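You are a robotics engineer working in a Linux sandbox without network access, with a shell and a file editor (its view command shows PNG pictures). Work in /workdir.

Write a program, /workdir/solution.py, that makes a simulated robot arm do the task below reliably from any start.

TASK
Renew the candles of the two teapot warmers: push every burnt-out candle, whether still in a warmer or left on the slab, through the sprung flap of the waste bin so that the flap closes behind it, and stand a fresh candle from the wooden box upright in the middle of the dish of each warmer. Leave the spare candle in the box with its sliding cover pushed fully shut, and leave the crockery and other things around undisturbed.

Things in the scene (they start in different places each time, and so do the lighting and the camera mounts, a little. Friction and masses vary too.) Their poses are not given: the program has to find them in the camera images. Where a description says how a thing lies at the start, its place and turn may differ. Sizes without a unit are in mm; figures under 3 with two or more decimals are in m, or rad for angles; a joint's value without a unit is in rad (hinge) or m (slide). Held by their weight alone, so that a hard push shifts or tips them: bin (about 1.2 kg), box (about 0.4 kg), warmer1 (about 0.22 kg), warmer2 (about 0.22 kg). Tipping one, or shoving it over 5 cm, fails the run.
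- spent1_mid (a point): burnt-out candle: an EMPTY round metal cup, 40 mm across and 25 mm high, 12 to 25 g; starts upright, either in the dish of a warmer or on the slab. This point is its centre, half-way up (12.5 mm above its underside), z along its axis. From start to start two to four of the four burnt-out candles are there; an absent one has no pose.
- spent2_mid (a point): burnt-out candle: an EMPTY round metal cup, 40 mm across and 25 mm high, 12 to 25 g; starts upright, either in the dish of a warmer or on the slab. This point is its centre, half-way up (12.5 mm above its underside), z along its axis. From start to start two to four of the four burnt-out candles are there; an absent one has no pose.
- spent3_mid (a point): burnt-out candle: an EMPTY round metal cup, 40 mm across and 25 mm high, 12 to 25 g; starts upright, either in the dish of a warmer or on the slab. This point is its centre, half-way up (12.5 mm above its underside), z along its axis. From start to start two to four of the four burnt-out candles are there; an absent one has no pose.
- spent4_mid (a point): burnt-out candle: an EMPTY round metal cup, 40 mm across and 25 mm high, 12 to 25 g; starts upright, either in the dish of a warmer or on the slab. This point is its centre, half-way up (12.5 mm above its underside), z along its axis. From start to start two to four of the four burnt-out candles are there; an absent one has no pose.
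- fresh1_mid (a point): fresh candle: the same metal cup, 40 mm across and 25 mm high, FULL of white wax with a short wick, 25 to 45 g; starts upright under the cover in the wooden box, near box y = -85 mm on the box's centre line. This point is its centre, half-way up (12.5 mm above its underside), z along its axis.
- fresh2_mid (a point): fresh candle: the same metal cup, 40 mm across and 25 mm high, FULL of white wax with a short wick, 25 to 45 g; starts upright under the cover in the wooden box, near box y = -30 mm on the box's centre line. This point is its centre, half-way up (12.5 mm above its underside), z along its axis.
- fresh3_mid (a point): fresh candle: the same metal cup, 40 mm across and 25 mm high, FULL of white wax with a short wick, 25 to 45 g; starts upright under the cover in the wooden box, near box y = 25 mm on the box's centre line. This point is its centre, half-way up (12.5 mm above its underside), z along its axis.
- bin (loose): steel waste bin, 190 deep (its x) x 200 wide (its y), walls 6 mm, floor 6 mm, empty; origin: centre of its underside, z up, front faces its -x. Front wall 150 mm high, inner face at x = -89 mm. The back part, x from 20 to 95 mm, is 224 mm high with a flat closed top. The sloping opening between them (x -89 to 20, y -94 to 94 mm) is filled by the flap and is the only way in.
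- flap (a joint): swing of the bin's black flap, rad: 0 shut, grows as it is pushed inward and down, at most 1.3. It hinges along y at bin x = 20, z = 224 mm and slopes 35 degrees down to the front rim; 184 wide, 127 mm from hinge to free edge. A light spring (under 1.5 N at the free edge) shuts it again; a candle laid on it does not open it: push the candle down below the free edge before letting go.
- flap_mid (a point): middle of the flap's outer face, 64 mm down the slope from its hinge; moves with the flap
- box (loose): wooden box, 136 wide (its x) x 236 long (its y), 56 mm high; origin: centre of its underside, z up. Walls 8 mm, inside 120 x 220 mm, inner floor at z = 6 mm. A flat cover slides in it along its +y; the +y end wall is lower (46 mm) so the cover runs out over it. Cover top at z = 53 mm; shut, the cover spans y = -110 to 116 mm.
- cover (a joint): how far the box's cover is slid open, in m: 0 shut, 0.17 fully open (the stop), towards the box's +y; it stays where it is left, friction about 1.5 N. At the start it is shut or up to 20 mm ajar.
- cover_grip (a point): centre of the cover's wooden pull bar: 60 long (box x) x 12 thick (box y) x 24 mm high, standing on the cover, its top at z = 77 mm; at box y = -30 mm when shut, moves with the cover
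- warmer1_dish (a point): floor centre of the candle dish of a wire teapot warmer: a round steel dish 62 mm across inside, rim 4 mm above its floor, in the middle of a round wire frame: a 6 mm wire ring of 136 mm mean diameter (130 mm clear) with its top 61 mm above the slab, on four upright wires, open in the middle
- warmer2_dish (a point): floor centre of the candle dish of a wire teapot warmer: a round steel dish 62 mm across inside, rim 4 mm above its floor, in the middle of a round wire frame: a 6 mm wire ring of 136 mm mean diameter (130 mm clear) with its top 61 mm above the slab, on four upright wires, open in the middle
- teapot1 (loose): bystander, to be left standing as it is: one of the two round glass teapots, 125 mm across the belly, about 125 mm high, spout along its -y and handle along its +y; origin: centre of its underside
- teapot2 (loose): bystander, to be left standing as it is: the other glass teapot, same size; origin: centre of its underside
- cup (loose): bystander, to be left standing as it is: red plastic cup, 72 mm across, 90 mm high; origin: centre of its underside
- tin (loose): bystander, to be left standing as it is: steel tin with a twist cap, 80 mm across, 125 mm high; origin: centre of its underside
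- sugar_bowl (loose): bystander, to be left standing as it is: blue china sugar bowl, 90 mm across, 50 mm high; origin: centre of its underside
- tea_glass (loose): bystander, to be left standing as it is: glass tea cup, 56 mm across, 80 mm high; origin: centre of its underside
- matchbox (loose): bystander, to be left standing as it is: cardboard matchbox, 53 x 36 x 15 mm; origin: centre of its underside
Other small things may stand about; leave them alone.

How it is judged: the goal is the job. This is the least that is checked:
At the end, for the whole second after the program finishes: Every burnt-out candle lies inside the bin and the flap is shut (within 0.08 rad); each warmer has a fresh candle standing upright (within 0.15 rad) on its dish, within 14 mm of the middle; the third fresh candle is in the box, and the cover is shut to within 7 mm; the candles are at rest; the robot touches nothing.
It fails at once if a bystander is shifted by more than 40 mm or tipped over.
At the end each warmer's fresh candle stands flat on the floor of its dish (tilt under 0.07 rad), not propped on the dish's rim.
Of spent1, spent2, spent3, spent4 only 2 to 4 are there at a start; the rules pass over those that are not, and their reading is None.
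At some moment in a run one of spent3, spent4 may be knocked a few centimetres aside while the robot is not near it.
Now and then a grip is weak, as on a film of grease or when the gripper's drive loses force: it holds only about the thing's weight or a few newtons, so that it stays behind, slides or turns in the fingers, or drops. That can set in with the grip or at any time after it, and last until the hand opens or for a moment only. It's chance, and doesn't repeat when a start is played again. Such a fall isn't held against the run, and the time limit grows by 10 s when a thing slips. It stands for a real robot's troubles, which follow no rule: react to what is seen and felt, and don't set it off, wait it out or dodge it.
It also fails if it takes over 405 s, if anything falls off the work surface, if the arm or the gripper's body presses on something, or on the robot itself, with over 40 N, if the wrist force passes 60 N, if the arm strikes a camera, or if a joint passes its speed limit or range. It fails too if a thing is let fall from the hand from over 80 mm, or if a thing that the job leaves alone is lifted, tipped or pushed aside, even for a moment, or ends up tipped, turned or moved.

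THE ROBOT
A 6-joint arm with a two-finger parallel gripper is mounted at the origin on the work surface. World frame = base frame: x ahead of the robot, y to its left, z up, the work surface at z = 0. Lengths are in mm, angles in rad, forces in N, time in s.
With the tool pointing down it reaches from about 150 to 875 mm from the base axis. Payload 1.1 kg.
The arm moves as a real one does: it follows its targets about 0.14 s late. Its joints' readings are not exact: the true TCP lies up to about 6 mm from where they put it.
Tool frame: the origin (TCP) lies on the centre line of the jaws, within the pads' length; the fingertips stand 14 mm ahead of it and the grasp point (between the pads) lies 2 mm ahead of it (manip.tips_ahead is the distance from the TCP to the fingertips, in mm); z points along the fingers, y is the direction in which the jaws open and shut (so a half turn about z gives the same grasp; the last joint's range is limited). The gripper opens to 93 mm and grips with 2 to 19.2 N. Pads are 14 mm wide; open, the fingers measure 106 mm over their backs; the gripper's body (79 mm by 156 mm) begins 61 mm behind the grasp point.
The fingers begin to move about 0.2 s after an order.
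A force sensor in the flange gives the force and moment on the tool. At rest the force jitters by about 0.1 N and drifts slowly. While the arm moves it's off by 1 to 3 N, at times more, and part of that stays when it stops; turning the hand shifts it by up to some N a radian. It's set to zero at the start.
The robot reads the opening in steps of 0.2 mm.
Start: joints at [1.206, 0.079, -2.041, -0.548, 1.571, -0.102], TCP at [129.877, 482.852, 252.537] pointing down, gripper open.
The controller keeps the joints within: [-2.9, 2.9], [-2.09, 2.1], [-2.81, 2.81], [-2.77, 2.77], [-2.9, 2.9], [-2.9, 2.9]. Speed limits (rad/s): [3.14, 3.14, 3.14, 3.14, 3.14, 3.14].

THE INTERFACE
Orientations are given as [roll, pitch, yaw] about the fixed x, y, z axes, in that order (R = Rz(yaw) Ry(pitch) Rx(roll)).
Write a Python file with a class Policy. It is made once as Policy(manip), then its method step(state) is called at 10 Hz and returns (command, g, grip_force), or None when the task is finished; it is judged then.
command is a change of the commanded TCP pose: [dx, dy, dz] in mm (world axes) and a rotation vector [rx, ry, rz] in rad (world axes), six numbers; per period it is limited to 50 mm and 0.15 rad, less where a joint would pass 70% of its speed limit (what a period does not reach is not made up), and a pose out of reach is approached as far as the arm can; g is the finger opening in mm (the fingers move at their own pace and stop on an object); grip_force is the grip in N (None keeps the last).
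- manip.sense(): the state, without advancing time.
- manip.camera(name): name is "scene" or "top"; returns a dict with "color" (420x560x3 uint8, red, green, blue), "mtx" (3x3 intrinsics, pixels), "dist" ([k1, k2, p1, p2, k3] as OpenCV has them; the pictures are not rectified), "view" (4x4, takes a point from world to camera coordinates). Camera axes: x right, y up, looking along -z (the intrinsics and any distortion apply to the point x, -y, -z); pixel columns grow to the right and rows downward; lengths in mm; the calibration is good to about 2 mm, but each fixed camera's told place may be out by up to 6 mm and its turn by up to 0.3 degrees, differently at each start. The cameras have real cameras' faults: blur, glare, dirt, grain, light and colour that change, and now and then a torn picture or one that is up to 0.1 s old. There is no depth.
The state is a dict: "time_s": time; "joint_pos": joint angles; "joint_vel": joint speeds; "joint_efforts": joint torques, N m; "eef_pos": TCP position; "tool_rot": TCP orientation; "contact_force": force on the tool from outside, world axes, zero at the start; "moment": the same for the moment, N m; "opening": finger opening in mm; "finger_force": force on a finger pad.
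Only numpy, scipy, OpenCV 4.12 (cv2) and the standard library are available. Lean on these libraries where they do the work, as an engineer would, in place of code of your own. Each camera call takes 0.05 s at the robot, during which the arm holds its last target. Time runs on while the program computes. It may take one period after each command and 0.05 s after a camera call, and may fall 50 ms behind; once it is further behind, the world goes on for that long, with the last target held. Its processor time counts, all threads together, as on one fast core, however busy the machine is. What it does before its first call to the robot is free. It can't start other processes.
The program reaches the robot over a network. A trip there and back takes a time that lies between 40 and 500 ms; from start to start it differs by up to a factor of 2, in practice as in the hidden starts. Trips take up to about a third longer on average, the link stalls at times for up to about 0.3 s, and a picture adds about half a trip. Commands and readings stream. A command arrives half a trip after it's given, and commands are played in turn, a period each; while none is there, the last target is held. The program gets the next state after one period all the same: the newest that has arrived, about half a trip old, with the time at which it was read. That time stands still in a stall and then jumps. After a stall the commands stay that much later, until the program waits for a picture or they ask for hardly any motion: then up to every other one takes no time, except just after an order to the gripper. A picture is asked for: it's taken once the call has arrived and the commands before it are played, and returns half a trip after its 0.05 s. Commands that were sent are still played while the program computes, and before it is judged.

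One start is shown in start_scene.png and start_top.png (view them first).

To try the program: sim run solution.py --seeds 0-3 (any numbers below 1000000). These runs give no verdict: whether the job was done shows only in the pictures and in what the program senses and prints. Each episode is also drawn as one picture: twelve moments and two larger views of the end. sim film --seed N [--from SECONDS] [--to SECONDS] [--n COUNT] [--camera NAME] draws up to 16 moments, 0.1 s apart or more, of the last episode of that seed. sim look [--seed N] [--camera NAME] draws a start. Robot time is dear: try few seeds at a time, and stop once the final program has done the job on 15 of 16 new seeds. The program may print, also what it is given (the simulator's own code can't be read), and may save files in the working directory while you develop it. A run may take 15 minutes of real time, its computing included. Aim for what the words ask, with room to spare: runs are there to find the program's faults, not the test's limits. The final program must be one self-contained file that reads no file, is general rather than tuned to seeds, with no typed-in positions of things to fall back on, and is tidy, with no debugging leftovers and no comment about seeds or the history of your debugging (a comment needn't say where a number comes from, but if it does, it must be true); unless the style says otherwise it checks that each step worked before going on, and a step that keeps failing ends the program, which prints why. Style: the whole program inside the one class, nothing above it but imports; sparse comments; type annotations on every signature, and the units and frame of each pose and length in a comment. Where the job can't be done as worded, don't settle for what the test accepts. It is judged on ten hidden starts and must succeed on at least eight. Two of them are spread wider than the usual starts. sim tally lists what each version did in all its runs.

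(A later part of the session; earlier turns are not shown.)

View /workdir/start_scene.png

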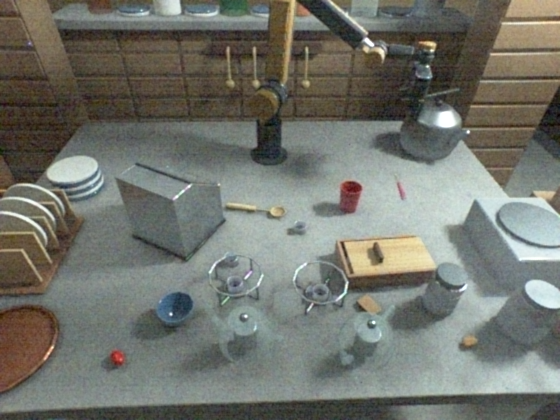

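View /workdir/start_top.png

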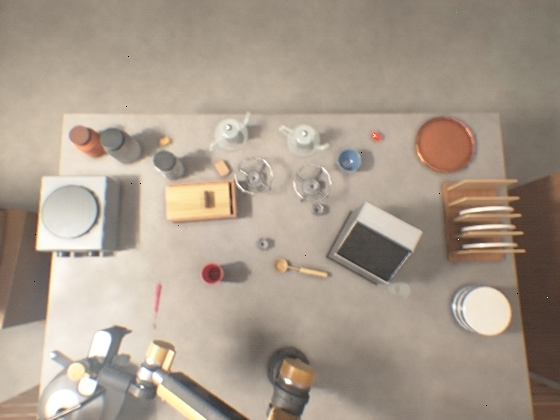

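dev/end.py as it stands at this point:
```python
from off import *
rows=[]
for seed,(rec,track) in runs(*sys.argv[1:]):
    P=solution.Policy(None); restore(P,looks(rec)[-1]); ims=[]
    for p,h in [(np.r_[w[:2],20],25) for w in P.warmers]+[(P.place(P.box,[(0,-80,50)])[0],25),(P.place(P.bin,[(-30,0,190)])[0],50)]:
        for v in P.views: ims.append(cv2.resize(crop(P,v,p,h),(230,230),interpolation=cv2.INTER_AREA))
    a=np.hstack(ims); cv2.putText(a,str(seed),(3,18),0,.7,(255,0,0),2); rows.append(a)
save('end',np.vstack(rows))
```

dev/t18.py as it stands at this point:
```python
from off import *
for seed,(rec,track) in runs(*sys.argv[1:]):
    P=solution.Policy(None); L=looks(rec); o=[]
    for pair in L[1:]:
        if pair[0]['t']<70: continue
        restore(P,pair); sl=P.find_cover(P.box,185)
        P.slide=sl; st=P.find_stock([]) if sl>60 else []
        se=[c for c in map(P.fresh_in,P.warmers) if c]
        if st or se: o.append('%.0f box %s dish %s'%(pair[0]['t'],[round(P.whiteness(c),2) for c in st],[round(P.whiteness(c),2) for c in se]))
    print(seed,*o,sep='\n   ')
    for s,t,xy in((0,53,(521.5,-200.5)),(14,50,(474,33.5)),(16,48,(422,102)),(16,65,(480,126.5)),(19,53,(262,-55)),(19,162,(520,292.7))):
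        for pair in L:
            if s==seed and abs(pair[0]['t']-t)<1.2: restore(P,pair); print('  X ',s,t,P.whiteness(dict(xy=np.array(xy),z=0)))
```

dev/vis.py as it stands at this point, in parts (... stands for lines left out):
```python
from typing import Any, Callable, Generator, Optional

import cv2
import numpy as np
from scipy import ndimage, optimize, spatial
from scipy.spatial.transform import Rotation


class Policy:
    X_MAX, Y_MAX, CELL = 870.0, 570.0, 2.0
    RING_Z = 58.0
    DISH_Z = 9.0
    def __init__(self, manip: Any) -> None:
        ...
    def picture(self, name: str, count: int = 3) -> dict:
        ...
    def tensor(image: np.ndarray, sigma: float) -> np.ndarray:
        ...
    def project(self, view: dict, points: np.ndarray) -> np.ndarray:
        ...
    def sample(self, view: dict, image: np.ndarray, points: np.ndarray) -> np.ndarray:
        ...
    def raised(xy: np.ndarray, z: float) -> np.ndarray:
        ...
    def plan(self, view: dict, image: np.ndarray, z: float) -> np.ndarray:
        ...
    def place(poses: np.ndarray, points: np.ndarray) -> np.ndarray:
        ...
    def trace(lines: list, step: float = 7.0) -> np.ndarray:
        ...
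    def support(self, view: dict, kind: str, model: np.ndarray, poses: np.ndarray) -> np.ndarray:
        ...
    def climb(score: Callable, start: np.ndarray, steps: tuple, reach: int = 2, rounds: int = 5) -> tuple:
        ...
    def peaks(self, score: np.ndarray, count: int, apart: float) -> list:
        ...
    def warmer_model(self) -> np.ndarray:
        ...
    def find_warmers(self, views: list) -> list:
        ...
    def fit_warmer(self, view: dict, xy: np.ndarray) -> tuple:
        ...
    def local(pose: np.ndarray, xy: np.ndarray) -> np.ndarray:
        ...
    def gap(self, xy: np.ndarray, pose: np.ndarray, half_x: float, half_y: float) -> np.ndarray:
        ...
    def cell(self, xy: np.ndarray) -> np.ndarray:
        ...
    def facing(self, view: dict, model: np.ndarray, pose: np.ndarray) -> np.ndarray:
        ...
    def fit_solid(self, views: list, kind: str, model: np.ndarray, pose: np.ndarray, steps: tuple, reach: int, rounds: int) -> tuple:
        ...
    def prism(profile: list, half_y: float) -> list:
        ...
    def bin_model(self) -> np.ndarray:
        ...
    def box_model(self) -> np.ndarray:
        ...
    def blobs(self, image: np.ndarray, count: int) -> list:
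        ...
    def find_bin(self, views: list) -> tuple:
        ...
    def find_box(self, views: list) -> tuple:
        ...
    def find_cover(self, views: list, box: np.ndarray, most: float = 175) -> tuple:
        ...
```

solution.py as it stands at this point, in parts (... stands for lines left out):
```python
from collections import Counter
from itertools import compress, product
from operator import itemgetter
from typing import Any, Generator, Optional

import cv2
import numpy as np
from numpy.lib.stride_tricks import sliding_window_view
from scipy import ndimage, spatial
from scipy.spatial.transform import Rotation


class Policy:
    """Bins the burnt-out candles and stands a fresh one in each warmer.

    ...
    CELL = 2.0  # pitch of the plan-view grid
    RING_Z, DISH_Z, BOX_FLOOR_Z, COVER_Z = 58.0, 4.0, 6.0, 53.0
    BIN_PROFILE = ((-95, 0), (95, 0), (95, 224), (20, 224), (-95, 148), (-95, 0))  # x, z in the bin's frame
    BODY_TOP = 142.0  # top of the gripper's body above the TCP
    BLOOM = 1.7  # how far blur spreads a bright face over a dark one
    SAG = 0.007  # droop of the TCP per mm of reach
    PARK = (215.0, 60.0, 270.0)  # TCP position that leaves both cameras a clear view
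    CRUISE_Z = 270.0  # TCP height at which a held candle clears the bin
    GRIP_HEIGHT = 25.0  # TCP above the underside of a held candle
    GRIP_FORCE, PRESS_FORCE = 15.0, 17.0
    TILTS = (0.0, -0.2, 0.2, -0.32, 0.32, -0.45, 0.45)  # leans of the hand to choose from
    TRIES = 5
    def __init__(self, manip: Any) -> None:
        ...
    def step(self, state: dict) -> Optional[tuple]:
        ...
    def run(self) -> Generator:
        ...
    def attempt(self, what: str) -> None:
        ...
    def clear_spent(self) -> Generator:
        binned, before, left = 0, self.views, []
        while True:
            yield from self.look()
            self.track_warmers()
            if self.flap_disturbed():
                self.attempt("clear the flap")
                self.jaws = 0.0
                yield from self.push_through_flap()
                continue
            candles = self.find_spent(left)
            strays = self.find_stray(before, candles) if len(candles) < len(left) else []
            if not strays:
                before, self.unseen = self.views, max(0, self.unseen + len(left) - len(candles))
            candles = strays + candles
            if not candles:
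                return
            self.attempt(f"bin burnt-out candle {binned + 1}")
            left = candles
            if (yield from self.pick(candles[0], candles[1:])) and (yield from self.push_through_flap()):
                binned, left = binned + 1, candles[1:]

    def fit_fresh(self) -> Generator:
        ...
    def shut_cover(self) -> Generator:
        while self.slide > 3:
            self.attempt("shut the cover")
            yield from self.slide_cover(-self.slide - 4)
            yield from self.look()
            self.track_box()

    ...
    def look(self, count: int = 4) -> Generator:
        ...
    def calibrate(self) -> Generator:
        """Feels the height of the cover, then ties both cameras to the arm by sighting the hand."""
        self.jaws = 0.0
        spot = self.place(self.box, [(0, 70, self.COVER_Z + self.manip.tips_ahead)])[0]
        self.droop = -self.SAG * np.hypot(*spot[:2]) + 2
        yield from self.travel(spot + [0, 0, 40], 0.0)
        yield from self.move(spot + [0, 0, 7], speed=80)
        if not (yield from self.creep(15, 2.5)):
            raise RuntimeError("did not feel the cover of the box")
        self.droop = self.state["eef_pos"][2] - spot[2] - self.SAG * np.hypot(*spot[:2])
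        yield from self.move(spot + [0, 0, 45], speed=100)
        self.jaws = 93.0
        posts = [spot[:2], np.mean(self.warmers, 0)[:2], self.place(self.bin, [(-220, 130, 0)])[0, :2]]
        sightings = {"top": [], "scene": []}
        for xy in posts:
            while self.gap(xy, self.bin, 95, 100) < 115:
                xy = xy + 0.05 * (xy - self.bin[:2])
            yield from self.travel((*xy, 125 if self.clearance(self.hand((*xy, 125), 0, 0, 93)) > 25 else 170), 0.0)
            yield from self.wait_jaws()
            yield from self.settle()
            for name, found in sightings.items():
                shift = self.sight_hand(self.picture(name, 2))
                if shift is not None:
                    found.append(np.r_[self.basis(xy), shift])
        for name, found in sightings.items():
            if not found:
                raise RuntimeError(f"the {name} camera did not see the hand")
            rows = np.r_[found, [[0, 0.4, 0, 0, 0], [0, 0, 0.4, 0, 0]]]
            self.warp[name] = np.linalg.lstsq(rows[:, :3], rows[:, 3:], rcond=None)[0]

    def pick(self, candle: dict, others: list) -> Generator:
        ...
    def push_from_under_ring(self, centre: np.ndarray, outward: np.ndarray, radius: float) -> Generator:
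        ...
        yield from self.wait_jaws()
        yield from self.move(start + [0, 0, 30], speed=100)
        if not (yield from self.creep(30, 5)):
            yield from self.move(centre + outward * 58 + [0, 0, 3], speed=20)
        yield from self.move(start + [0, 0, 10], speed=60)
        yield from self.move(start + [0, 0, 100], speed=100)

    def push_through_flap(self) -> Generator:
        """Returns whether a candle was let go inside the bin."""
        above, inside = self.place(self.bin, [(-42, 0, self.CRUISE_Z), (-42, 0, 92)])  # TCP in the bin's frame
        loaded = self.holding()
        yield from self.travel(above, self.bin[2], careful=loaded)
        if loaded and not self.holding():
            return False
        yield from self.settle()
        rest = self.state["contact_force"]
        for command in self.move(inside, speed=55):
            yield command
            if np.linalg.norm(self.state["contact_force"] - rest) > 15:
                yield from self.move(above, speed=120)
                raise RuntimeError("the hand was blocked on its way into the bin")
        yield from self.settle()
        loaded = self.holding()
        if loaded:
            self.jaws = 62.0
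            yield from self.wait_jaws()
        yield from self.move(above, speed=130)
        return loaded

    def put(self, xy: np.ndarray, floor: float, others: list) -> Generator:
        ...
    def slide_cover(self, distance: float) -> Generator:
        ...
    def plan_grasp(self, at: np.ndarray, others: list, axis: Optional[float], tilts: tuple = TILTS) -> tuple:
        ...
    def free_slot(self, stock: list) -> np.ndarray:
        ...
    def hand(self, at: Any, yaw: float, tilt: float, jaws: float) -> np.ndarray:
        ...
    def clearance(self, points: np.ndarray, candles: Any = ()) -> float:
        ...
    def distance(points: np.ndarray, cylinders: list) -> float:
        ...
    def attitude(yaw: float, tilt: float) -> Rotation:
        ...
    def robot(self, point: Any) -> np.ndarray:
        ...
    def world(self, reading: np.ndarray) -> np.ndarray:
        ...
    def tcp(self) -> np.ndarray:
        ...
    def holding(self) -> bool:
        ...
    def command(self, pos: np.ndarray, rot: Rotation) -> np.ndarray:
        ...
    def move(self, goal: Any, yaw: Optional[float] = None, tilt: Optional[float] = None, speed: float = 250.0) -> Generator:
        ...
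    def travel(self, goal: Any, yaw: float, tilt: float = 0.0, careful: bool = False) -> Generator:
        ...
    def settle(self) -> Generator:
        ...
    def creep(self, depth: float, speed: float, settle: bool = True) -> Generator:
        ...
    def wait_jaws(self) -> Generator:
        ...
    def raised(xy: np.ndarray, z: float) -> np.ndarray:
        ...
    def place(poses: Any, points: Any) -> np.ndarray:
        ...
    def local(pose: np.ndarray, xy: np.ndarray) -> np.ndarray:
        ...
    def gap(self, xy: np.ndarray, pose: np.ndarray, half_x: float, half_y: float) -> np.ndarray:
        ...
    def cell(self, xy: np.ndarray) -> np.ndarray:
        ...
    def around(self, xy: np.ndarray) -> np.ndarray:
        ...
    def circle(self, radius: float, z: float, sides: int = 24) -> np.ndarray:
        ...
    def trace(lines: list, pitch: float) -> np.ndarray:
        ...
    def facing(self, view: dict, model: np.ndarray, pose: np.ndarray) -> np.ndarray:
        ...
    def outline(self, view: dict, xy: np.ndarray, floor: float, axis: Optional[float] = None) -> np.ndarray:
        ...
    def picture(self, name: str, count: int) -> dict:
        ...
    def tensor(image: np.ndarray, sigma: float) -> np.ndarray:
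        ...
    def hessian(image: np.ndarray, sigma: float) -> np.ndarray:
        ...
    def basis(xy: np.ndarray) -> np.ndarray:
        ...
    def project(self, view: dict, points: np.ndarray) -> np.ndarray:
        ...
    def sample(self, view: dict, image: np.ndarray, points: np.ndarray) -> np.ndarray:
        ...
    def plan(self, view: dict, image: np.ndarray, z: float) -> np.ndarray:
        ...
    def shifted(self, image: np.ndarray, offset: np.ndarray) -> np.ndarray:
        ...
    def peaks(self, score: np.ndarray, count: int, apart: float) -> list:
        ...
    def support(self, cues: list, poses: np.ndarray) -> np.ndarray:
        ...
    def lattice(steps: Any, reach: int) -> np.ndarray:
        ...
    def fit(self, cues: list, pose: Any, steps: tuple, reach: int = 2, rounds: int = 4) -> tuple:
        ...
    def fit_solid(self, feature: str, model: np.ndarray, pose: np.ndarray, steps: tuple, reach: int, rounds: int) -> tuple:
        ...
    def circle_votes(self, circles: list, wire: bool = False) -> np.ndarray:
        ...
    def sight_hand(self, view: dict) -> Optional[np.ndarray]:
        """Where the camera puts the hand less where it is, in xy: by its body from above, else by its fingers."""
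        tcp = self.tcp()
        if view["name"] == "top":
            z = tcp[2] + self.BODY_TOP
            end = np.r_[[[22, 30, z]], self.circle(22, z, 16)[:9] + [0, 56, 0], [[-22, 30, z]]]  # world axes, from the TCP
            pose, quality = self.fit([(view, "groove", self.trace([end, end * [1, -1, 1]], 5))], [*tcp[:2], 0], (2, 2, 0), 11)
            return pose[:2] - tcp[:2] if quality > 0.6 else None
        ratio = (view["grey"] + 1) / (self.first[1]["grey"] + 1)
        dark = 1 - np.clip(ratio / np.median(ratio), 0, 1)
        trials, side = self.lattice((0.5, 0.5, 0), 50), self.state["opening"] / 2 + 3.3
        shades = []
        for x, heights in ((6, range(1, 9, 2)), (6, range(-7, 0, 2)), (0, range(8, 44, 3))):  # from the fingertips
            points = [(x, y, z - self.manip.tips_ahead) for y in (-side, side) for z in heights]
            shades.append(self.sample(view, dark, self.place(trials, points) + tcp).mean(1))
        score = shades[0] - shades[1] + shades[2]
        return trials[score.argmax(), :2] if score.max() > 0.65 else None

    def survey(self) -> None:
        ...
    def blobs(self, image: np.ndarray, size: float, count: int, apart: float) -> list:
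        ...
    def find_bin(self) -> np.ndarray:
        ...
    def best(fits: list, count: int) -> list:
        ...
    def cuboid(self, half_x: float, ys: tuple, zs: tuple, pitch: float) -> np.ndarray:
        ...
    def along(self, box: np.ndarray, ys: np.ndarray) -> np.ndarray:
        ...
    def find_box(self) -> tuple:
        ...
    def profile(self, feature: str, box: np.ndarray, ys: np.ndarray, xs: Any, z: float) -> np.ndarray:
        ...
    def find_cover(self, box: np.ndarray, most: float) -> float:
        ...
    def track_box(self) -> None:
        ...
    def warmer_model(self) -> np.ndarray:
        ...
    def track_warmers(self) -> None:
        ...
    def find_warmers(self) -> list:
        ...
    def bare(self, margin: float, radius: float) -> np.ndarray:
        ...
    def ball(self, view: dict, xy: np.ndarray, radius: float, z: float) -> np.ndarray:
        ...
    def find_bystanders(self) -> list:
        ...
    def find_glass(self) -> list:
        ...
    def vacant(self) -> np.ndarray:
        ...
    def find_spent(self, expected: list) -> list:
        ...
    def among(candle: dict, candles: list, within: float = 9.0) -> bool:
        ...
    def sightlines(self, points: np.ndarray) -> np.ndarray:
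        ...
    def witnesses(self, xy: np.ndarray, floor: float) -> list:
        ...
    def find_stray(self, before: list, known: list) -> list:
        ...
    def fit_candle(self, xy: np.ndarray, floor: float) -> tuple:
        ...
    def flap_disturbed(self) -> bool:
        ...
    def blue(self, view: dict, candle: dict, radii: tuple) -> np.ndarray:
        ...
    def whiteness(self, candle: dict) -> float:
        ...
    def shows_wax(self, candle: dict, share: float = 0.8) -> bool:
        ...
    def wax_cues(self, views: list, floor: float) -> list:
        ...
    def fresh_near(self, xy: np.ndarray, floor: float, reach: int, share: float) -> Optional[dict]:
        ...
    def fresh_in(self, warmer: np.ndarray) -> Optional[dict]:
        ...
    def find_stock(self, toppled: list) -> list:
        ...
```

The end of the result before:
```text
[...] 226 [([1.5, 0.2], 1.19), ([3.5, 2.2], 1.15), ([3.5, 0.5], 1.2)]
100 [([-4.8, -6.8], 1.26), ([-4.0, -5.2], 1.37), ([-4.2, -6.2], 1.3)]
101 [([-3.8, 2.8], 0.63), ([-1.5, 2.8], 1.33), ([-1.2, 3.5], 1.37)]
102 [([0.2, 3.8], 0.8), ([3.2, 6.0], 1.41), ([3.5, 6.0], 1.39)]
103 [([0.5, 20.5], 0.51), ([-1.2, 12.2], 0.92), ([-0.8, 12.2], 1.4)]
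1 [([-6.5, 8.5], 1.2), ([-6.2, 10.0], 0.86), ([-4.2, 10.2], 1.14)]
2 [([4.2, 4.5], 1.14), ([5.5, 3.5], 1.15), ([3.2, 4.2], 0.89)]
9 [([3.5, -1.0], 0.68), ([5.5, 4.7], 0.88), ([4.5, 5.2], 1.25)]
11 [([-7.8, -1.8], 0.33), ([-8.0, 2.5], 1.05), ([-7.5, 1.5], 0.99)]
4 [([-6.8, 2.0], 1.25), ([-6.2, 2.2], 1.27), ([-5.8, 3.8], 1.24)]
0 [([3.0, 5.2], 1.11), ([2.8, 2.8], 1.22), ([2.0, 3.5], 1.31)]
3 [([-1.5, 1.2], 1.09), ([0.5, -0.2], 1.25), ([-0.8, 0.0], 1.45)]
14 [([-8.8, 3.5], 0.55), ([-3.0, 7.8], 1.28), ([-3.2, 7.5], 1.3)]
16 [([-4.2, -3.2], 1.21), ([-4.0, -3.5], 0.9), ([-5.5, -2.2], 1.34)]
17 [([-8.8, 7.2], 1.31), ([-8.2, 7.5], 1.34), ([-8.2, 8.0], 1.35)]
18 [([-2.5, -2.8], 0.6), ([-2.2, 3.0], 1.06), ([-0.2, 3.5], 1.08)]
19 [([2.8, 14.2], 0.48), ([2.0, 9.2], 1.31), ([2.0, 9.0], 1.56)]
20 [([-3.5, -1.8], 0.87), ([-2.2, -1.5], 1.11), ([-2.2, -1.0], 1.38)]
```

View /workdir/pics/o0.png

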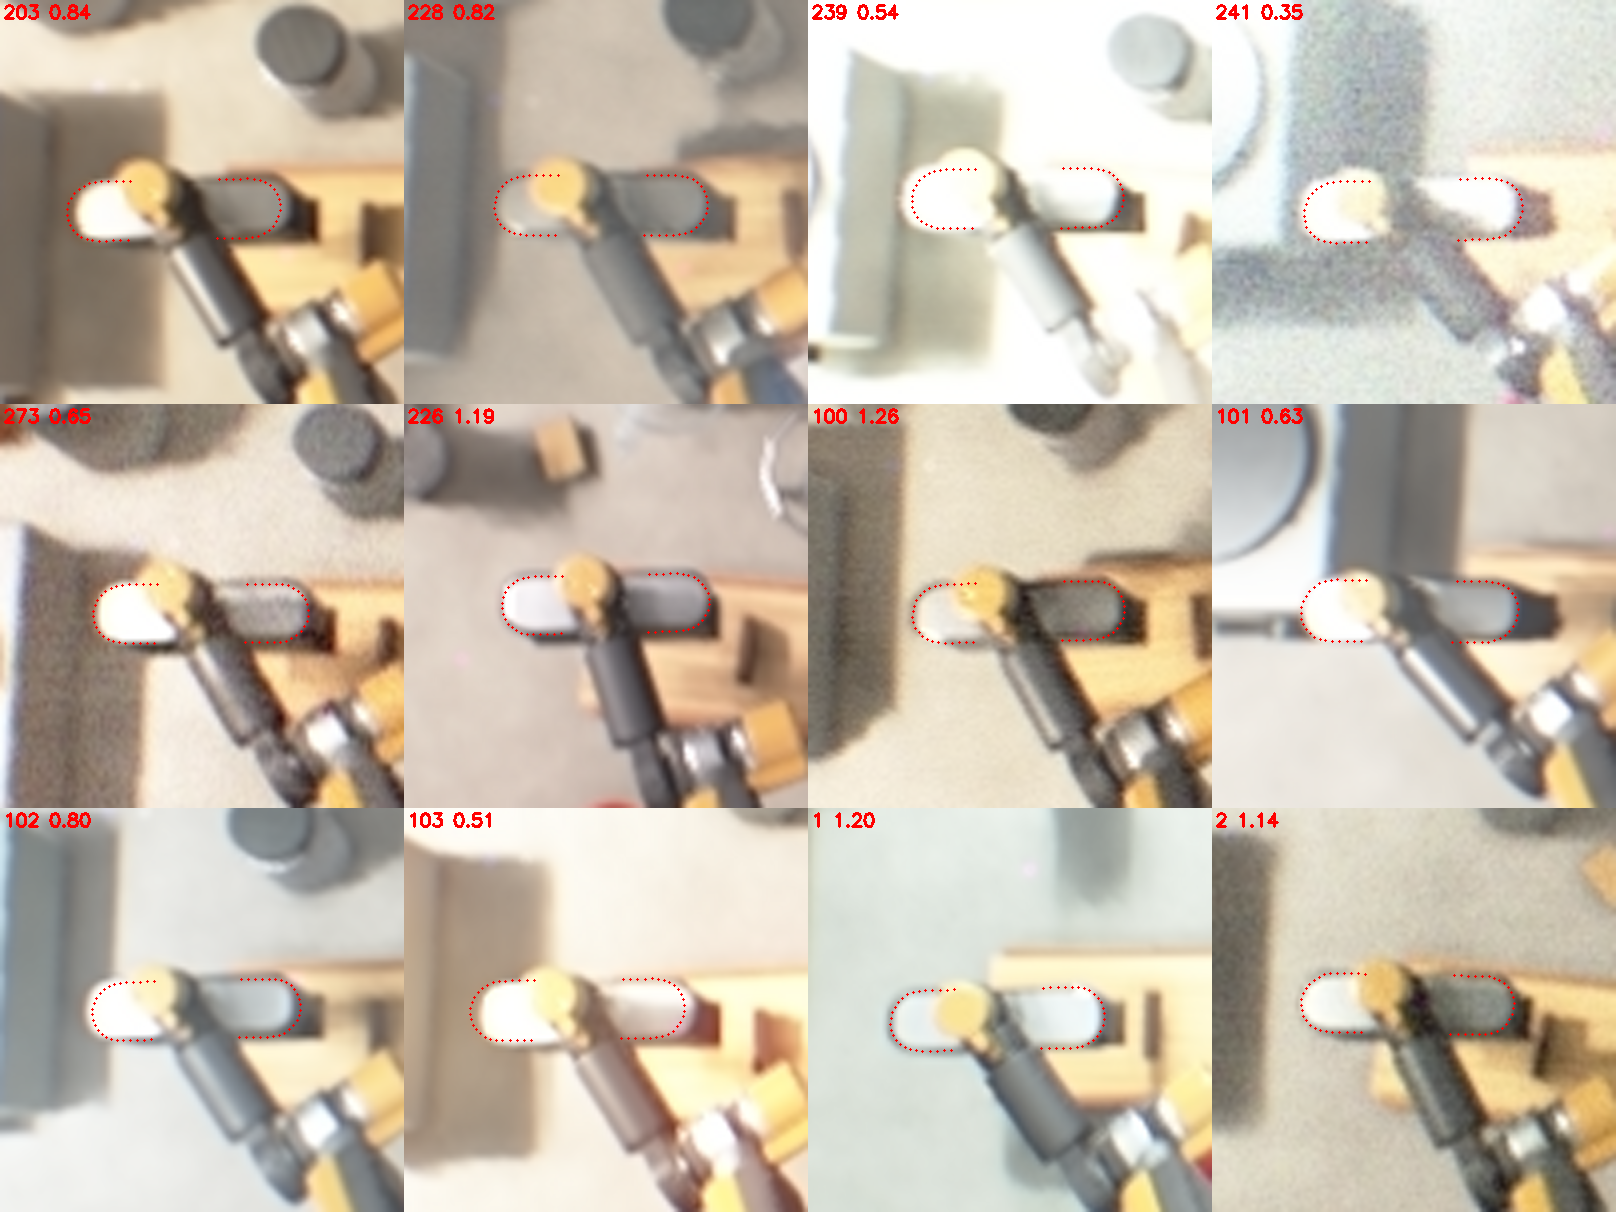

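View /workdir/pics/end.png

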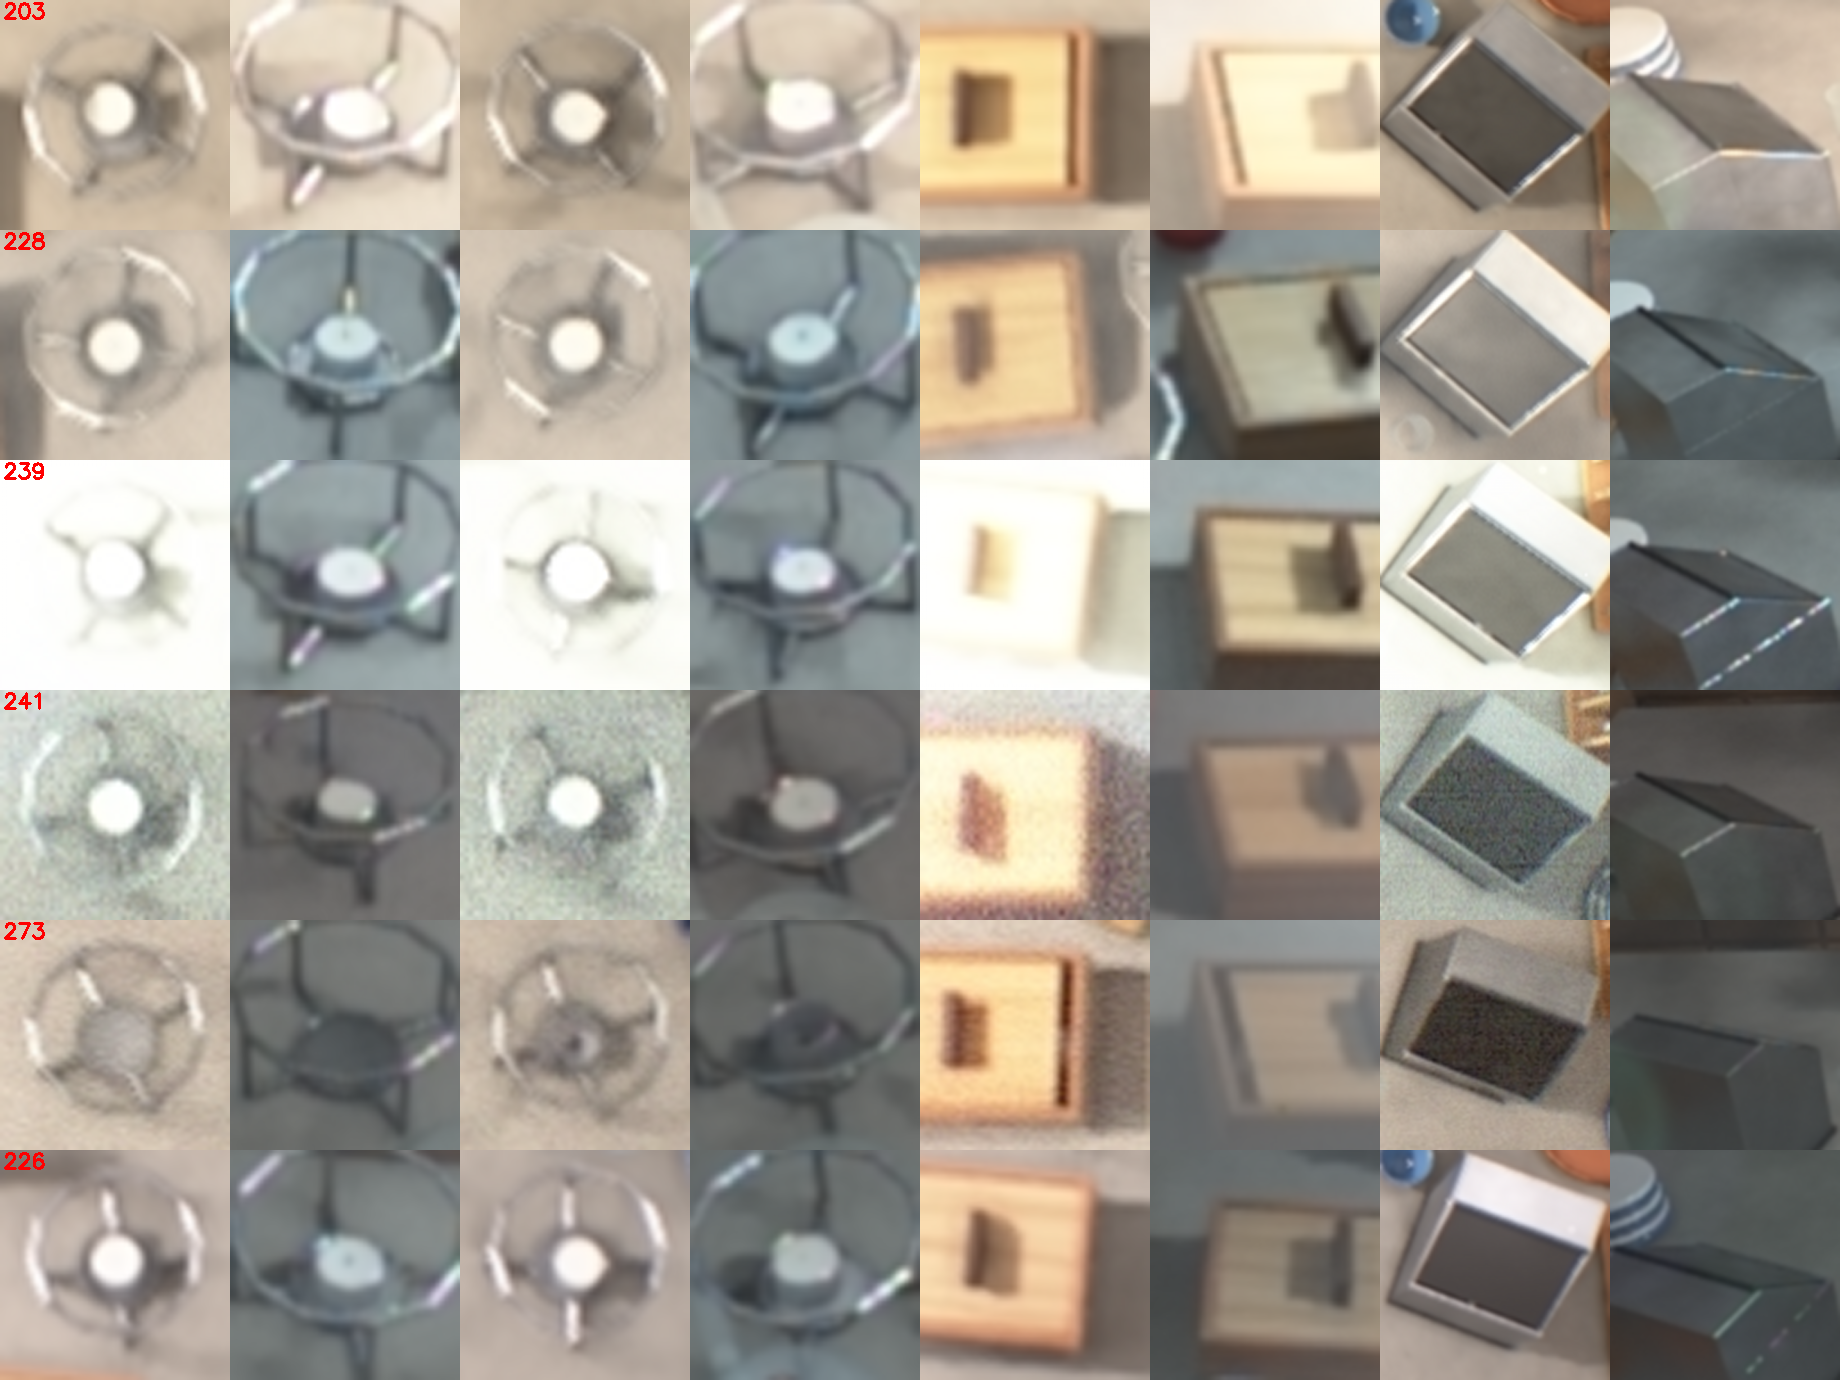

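```bash
cd /workdir && python3 - <<'E'
s=open('solution.py').read()
def rep(a,b):
    global s
    assert s.count(a)==1,(s.count(a),a)
    s=s.replace(a,b)
def between(a,b,new):
    global s
    i=s.index(a); j=s.index(b,i); s=s[:i]+new+s[j:]
rep('from scipy import ndimage, spatial','from scipy import ndimage, optimize, spatial')
rep('''        posts = [spot[:2], np.mean(self.warmers, 0)[:2], self.place(self.bin, [(-220, 130, 0)])[0, :2]]
''','''        posts = [spot[:2], self.place(self.box, [(0, -100, 0)])[0, :2], np.mean(self.warmers, 0)[:2],
                 self.place(self.bin, [(-220, 130, 0)])[0, :2]]
''')
between('''            rows = np.r_[found, [[0, 0.4''','    def pick(','''            start = np.r_[np.median(found, 0)[3:], np.zeros(4)]
            fit = optimize.least_squares(self.misfit, start, loss="cauchy", f_scale=2, args=(np.array(found),))
            self.warp[name] = fit.x.reshape(3, 2)

    @staticmethod
    def misfit(warp: np.ndarray, sightings: np.ndarray) -> np.ndarray:
        """What a correction leaves of the sighted shifts, and a penalty on its slopes."""
        return np.r_[(sightings[:, :3] @ warp.reshape(3, 2) - sightings[:, 3:]).ravel(), 0.7 * warp[2:]]

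''')
rep('if quality > 0.6 else None','if quality > 0.7 else None')
between('    def push_through_flap(','    def put(','''    def push_through_flap(self, binned: int) -> Generator:
        """Returns whether a candle was let go inside the bin. They go to two spots in turn, so as not to stack up."""
        stops = [(-42, 0, self.CRUISE_Z), (-42, 0, 92), ((-52, -26)[binned % 2], 0, 92)]  # TCP in the bin's frame
        above, inside, spot = self.place(self.bin, stops)
        loaded = self.holding()
        yield from self.travel(above, self.bin[2], careful=loaded)
        if loaded and not self.holding():
            return False
        rest = yield from self.settle()
        for command in self.move(inside, speed=55):
            yield command
            if np.linalg.norm(self.state["contact_force"] - rest) > 15:
                if self.tcp()[2] > inside[2] + 25:
                    yield from self.move(above, speed=120)
                    raise RuntimeError("the hand was blocked on its way into the bin")
                spot[2] = self.tcp()[2] + 3
                break
        yield from self.move(spot, speed=40)
        yield from self.settle()
        loaded = self.holding()
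        if loaded:
            self.jaws = 62.0
            yield from self.wait_jaws()
        yield from self.move(above, speed=130)
        return loaded

''')
rep('yield from self.push_through_flap()\n','yield from self.push_through_flap(binned)\n')
rep('(yield from self.push_through_flap()):','(yield from self.push_through_flap(binned)):')
rep('self.slide_cover(-self.slide - 4)','self.slide_cover(-1.035 * self.slide - 3)')
open('solution.py','w').write(s)
E
sim run dev/dbg.py --seeds 273,203,209,275 2>&1 | tee r8.log | grep -v -e 'pick True' -e 'put True' -e slide_cover -e grasp; cd dev; python3 end.py r8.log; python3 t18.py r8.log r7.log
```

View /workdir/pics/end.png

```text
seed 273: ran (227.66 s, 10.88 s of it while the program computed)
  peaks (forces smoothed over 0.04 s; joint_speed as a share of its limit): {'wrist_N': 17.76, 'joint_speed': 0.46}
  printed:
    2.3 survey [[366.06, -374.25, -0.37], [563.9, 339.5, -0.02], 11.5, [[600.9, 34.7, 0.46], [608.6, -137.1, 0.31]]] [[[791.38, -97.25], 64, 85], [[791.38, -97.25], 20, 130], [[774.62, 95.38], 64, 85], [[774.62, 95.38], 20, 130], [[738.0, 360.0], 41, 125], [[304.0, 194.0], 39, 93]] droop 0.0
    17.9 sight_hand [-5.75, -0.25]
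    17.9 sight_hand [-14.0, -0.5]
    20.9 sight_hand [-4.75, -2.25]
    20.9 sight_hand None
    24.2 sight_hand [-3.75, 1.25]
    24.2 sight_hand [-12.5, -2.0]
    28.1 sight_hand [-0.5, -0.5]
    28.1 sight_hand [-13.5, -1.5]
    28.1 survey [[374.06, -375.62, -0.36], [570.62, 347.5, -0.02], 3.5, [[609.9, 35.7, 0.45], [617.1, -136.2, 0.32]]] [[[801.88, -96.62], 64, 85], [[801.88, -96.62], 20, 130], [[786.5, 96.0], 64, 85], [[786.5, 96.0], 20, 130], [[748.0, 360.0], 41, 125], [[312.0, 196.0], 39, 93]] droop -0.6
    34.5 find_spent [([481.5, 124.0], 0.0, None), ([498.0, -142.5], 0.0, None), ([613.0, 38.5], 4.0, None), ([611.5, -137.0], 4.0, None)]
    55.8 push_through_flap True open 61.9
    58.2 find_spent [([497.5, -142.5], 0.0, None), ([612.0, 38.5], 4.0, None), ([611.5, -137.0], 4.0, None)]
    78.9 push_through_flap True open 61.9
    81.3 find_spent [([612.0, 36.5], 4.0, None), ([611.0, -137.0], 4.0, None)]
    102.9 push_through_flap True open 61.9
    105.3 find_spent [([611.0, -137.0], 4.0, None)]
    126.7 push_through_flap True open 61.9
    129.1 find_spent []
    146.8 box [[570.45, 340.5, -0.02], 129.0]
    146.8 find_stock [([571.7, 309.4], 6.0, None), ([571.4, 260.0], 6.0, None)]
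    169.3 box [[570.46, 341.0, -0.02], 128.5]
    169.3 fresh_in ([608.4, 35.1], 4.0, None)
    169.3 find_stock [([571.0, 259.0], 6.0, None)]
    192.1 box [[570.46, 341.0, -0.02], 128.5]
    192.1 fresh_in ([608.4, 35.2], 4.0, None)
    192.1 fresh_in ([618.9, -134.2], 4.0, None)
    210.3 box [[570.44, 340.0, -0.02], 6.5]
    223.6 box [[570.45, 340.5, -0.02], -0.5]
    Done: burnt-out candles binned, both warmers renewed, cover shut.
    saved data/run_1799228285589967930.pkl
seed 203: ran (166.09 s, 9.76 s of it while the program computed)
  peaks (forces smoothed over 0.04 s; joint_speed as a share of its limit): {'wrist_N': 18.46, 'joint_speed': 0.45}
  printed:
    2.2 survey [[557.62, -399.75, -0.76], [541.6, 323.0, -0.01], 25.0, [[594.5, 48.4, -0.54], [634.0, -123.5, 0.63]]] [[[805.75, -79.62], 64, 85], [[805.75, -79.62], 20, 130], [[787.0, 113.25], 64, 85], [[787.0, 113.25], 20, 130], [[706.0, 360.0], 41, 125], [[318.0, 244.0], 39, 93]] droop 0.0
    17.6 sight_hand [-5.75, 19.5]
    17.6 sight_hand None
    20.3 sight_hand [-5.0, 7.5]
    20.3 sight_hand None
    23.5 sight_hand [-3.0, 10.5]
    23.5 sight_hand [2.0, -2.5]
    26.4 sight_hand [-2.75, 9.75]
    26.4 sight_hand [2.5, -2.0]
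    26.4 survey [[550.62, -402.62, -0.76], [547.1, 319.0, -0.01], 20.5, [[590.8, 51.4, -0.53], [630.8, -120.7, 0.63]]] [[[804.5, -81.25], 64, 85], [[804.5, -81.25], 20, 130], [[788.5, 110.25], 64, 85], [[788.5, 110.25], 20, 130], [[712.0, 356.0], 41, 125], [[316.0, 244.0], 39, 93]] droop -0.6
    33.5 find_spent [([350.5, -218.5], 0.0, None), ([495.5, 30.5], 0.0, None)]
    55.1 push_through_flap True open 61.9
    57.9 find_spent [([495.5, 31.0], 0.0, None)]
    79.1 push_through_flap True open 61.9
    81.9 find_spent []
    98.4 box [[547.15, 324.5, -0.01], 128.0]
    98.4 find_stock [([545.4, 298.0], 6.0, None), ([548.3, 242.0], 6.0, None)]
    120.7 box [[547.16, 325.0, -0.01], 127.5]
    120.7 fresh_in ([590.7, 52.8], 4.0, None)
    120.7 find_stock [([548.3, 243.0], 6.0, None)]
    144.7 box [[547.16, 325.0, -0.01], 127.5]
    144.7 fresh_in ([591.2, 52.4], 4.0, None)
    144.7 fresh_in ([633.5, -118.4], 4.0, None)
    162.1 box [[547.12, 321.0, -0.01], -2.0]
    Done: burnt-out candles binned, both warmers renewed, cover shut.
    saved data/run_1799228235910939811.pkl
seed 209: ran (283.41 s, 16.76 s of it while the program computed)
  peaks (forces smoothed over 0.04 s; joint_speed as a share of its limit): {'wrist_N': 19.57, 'joint_speed': 0.45}
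  printed:
    2.2 survey [[432.5, -419.5, -0.92], [463.6, 335.51, 0.04], 25.5, [[573.1, -261.0, -0.08], [555.0, 28.3, 0.63]]] [[[785.25, 101.88], 64, 85], [[785.25, 101.88], 20, 130], [[778.62, -126.12], 64, 85], [[778.62, -126.12], 20, 130], [[686.0, 366.0], 41, 125], [[300.0, 240.0], 39, 93]] droop 0.0
    18.0 sight_hand [-2.25, -7.0]
    18.0 sight_hand [-15.0, 3.5]
    21.1 sight_hand [-2.0, -7.75]
    21.1 sight_hand None
    24.8 sight_hand [-1.75, -5.25]
    24.8 sight_hand None
    27.8 sight_hand [-2.25, -4.25]
    27.8 sight_hand [-14.0, 2.0]
    27.8 survey [[441.25, -421.87, -0.9], [467.66, 342.0, 0.04], 13.5, [[585.4, -263.3, -0.06], [564.6, 24.2, 0.63]]] [[[796.38, 100.62], 64, 85], [[796.38, 100.62], 20, 130], [[789.0, -126.62], 64, 85], [[789.0, -126.62], 20, 130], [[696.0, 368.0], 41, 125], [[304.0, 244.0], 39, 93]] droop -0.5
    34.7 find_spent [([419.0, -72.5], 0.0, None), ([466.0, 20.5], 0.0, None), ([579.0, -260.5], 4.0, None), ([570.0, 23.0], 4.0, None)]
    55.5 push_through_flap True open 61.9
    58.1 find_spent [([466.0, 20.5], 0.0, None), ([579.0, -260.0], 4.0, None), ([570.0, 23.5], 4.0, None)]
    79.3 push_through_flap True open 61.9
    82.1 find_spent [([579.0, -260.5], 4.0, None), ([570.0, 23.0], 4.0, None)]
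    103.1 push_through_flap True open 61.9
    105.7 find_spent [([570.0, 23.5], 4.0, None)]
    128.3 push_through_flap True open 61.9
    131.1 find_spent []
    148.1 box [[467.62, 343.0, 0.04], 133.0]
    148.1 find_stock [([476.4, 311.8], 6.0, None), ([475.5, 259.3], 6.0, None)]
    173.5 box [[467.62, 343.0, 0.04], 133.0]
    173.5 fresh_in ([588.0, -262.4], 4.0, None)
    173.5 find_stock [([476.5, 259.3], 6.0, None)]
    196.0 box [[467.64, 342.5, 0.04], 133.5]
    196.0 fresh_in ([587.9, -262.3], 4.0, None)
    196.0 find_stray [([566.8, 25.2], 4.0, None)]
    221.5 box [[467.7, 341.0, 0.04], 135.0]
    221.5 fresh_in ([587.4, -261.8], 4.0, None)
    236.2 box [[467.66, 342.0, 0.04], 167.0]
    236.2 fresh_in ([587.9, -262.3], 4.0, None)
    236.2 find_stock [([474.6, 367.8], 6.0, None)]
    259.7 box [[467.66, 342.0, 0.04], 167.0]
    259.7 fresh_in ([587.9, -261.8], 4.0, None)
    259.7 fresh_in ([567.1, 25.2], 4.0, None)
    278.9 box [[467.94, 335.01, 0.04], 1.0]
    Done: burnt-out candles binned, both warmers renewed, cover shut.
    saved data/run_1799228339545427884.pkl
seed 275: ran (238.68 s, 33.34 s of it while the program computed)
  peaks (forces smoothed over 0.04 s; joint_speed as a share of its limit): {'wrist_N': 15.17, 'joint_speed': 0.48}
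  printed:
    2.3 survey [[482.5, -274.69, -0.89], [471.5, 402.5, -0.05], 9.5, [[670.5, -198.3, -0.02], [649.6, -31.9, -0.48]]] [[[823.12, -113.38], 64, 85], [[823.12, -113.38], 20, 130], [[785.88, 131.25], 64, 85], [[785.88, 131.25], 20, 130], [[710.0, 344.0], 41, 125], [[316.0, 232.0], 39, 93]] droop 0.0
    30.4 sight_hand [-0.5, -5.75]
    30.4 sight_hand [-2.0, 0.0]
    33.9 sight_hand [-0.75, -6.5]
    33.9 sight_hand [-0.5, -1.5]
    38.4 sight_hand [-1.25, -3.5]
    38.4 sight_hand [-2.0, 2.0]
    42.7 sight_hand [-1.5, -2.75]
    42.7 sight_hand [-0.5, 2.5]
    42.7 survey [[481.25, -280.25, -0.87], [470.42, 408.0, -0.08], 8.0, [[672.8, -200.5, 0.01], [649.9, -32.0, -0.45]]] [[[824.38, -114.62], 64, 85], [[824.38, -114.62], 20, 130], [[787.12, 132.0], 64, 85], [[787.12, 132.0], 20, 130], [[712.0, 346.0], 41, 125], [[316.0, 234.0], 39, 93]] droop -0.6
    61.3 find_spent [([426.0, -38.0], 0.0, None), ([427.5, -107.0], 0.0, None), ([667.5, -199.0], 4.0, None)]
    82.2 push_through_flap True open 61.9
    84.5 find_spent [([428.0, -107.5], 0.0, None), ([667.5, -199.0], 4.0, None)]
    105.0 push_through_flap True open 61.9
    107.2 find_spent [([667.0, -199.5], 4.0, None)]
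    129.0 push_through_flap True open 61.9
    131.2 find_spent []
    149.4 box [[469.91, 402.03, -0.08], 140.0]
    149.4 find_stock [([468.0, 375.1], 6.0, None), ([472.4, 314.1], 6.0, None)]
    175.3 box [[469.91, 402.03, -0.08], 140.0]
    175.3 fresh_in ([672.7, -199.4], 4.0, None)
    175.3 find_stock [([472.4, 314.6], 6.0, None)]
    187.3 pick False open 0.6
    190.0 box [[469.86, 401.53, -0.08], 140.5]
    190.0 fresh_in ([672.7, -198.9], 4.0, None)
    190.0 find_stock [([461.1, 314.8], 6.0, None)]
    214.6 box [[469.95, 402.52, -0.08], 139.5]
    214.6 fresh_in ([672.7, -198.9], 4.0, None)
    214.6 fresh_in ([649.7, -31.3], 4.0, None)
    233.7 box [[469.57, 398.04, -0.08], -1.0]
    Done: burnt-out candles binned, both warmers renewed, cover shut.
    saved data/run_1799228307731721880.pkl
seed 203 drawn, picture: /workdir/pics/film_154_203.png
seed 209 drawn, picture: /workdir/pics/film_154_209.png
seed 273 drawn, picture: /workdir/pics/film_154_273.png
seed 275 drawn, picture: /workdir/pics/film_154_275.png
4 run
273
   147 box [1.57, 1.68] dish []
   169 box [1.57] dish [1.51]
   192 box [] dish [1.49, 1.39]
   210 box [] dish [1.49, 1.38]
   224 box [] dish [1.49, 1.38]
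203
   98 box [1.33, 1.32] dish []
   121 box [1.32] dish [1.34]
   145 box [] dish [1.35, 1.32]
   162 box [] dish [1.33, 1.3]
209
   148 box [1.32, 1.34] dish []
   174 box [1.3] dish [1.41]
   196 box [] dish [1.4]
   221 box [1.31] dish [1.4]
   236 box [1.33, 1.33] dish [1.41]
   260 box [1.32] dish [1.41, 1.39]
   279 box [] dish [1.4, 1.38]
275
   149 box [1.51, 1.22] dish []
   175 box [1.33] dish [1.66]
   190 box [1.35] dish [1.71]
   215 box [] dish [1.67, 1.66]
   234 box [] dish [1.66, 1.68]
203
   94 box [1.35, 1.34] dish []
   116 box [1.33] dish [1.34]
   141 box [] dish [1.33, 1.31]
   158 box [] dish [1.32, 1.3]
228
   122 box [1.73, 1.61] dish []
   144 box [1.61] dish [1.62]
   168 box [] dish [1.61, 1.59]
   186 box [] dish [1.6, 1.58]
239
   144 box [1.75, 1.68] dish []
   168 box [1.66] dish [1.65]
   193 box [] dish [1.63, 1.59]
   211 box [] dish [1.6, 1.57]
241
   121 box [1.79, 1.67] dish []
   142 box [1.64] dish [1.66]
   165 box [] dish [1.66, 1.61]
   183 box [] dish [1.67, 1.56]
273
226
   128 box [1.66, 1.59] dish []
   150 box [1.77] dish [1.63]
   172 box [] dish [1.6, 1.5]
   188 box [] dish [1.95, 1.76]
```

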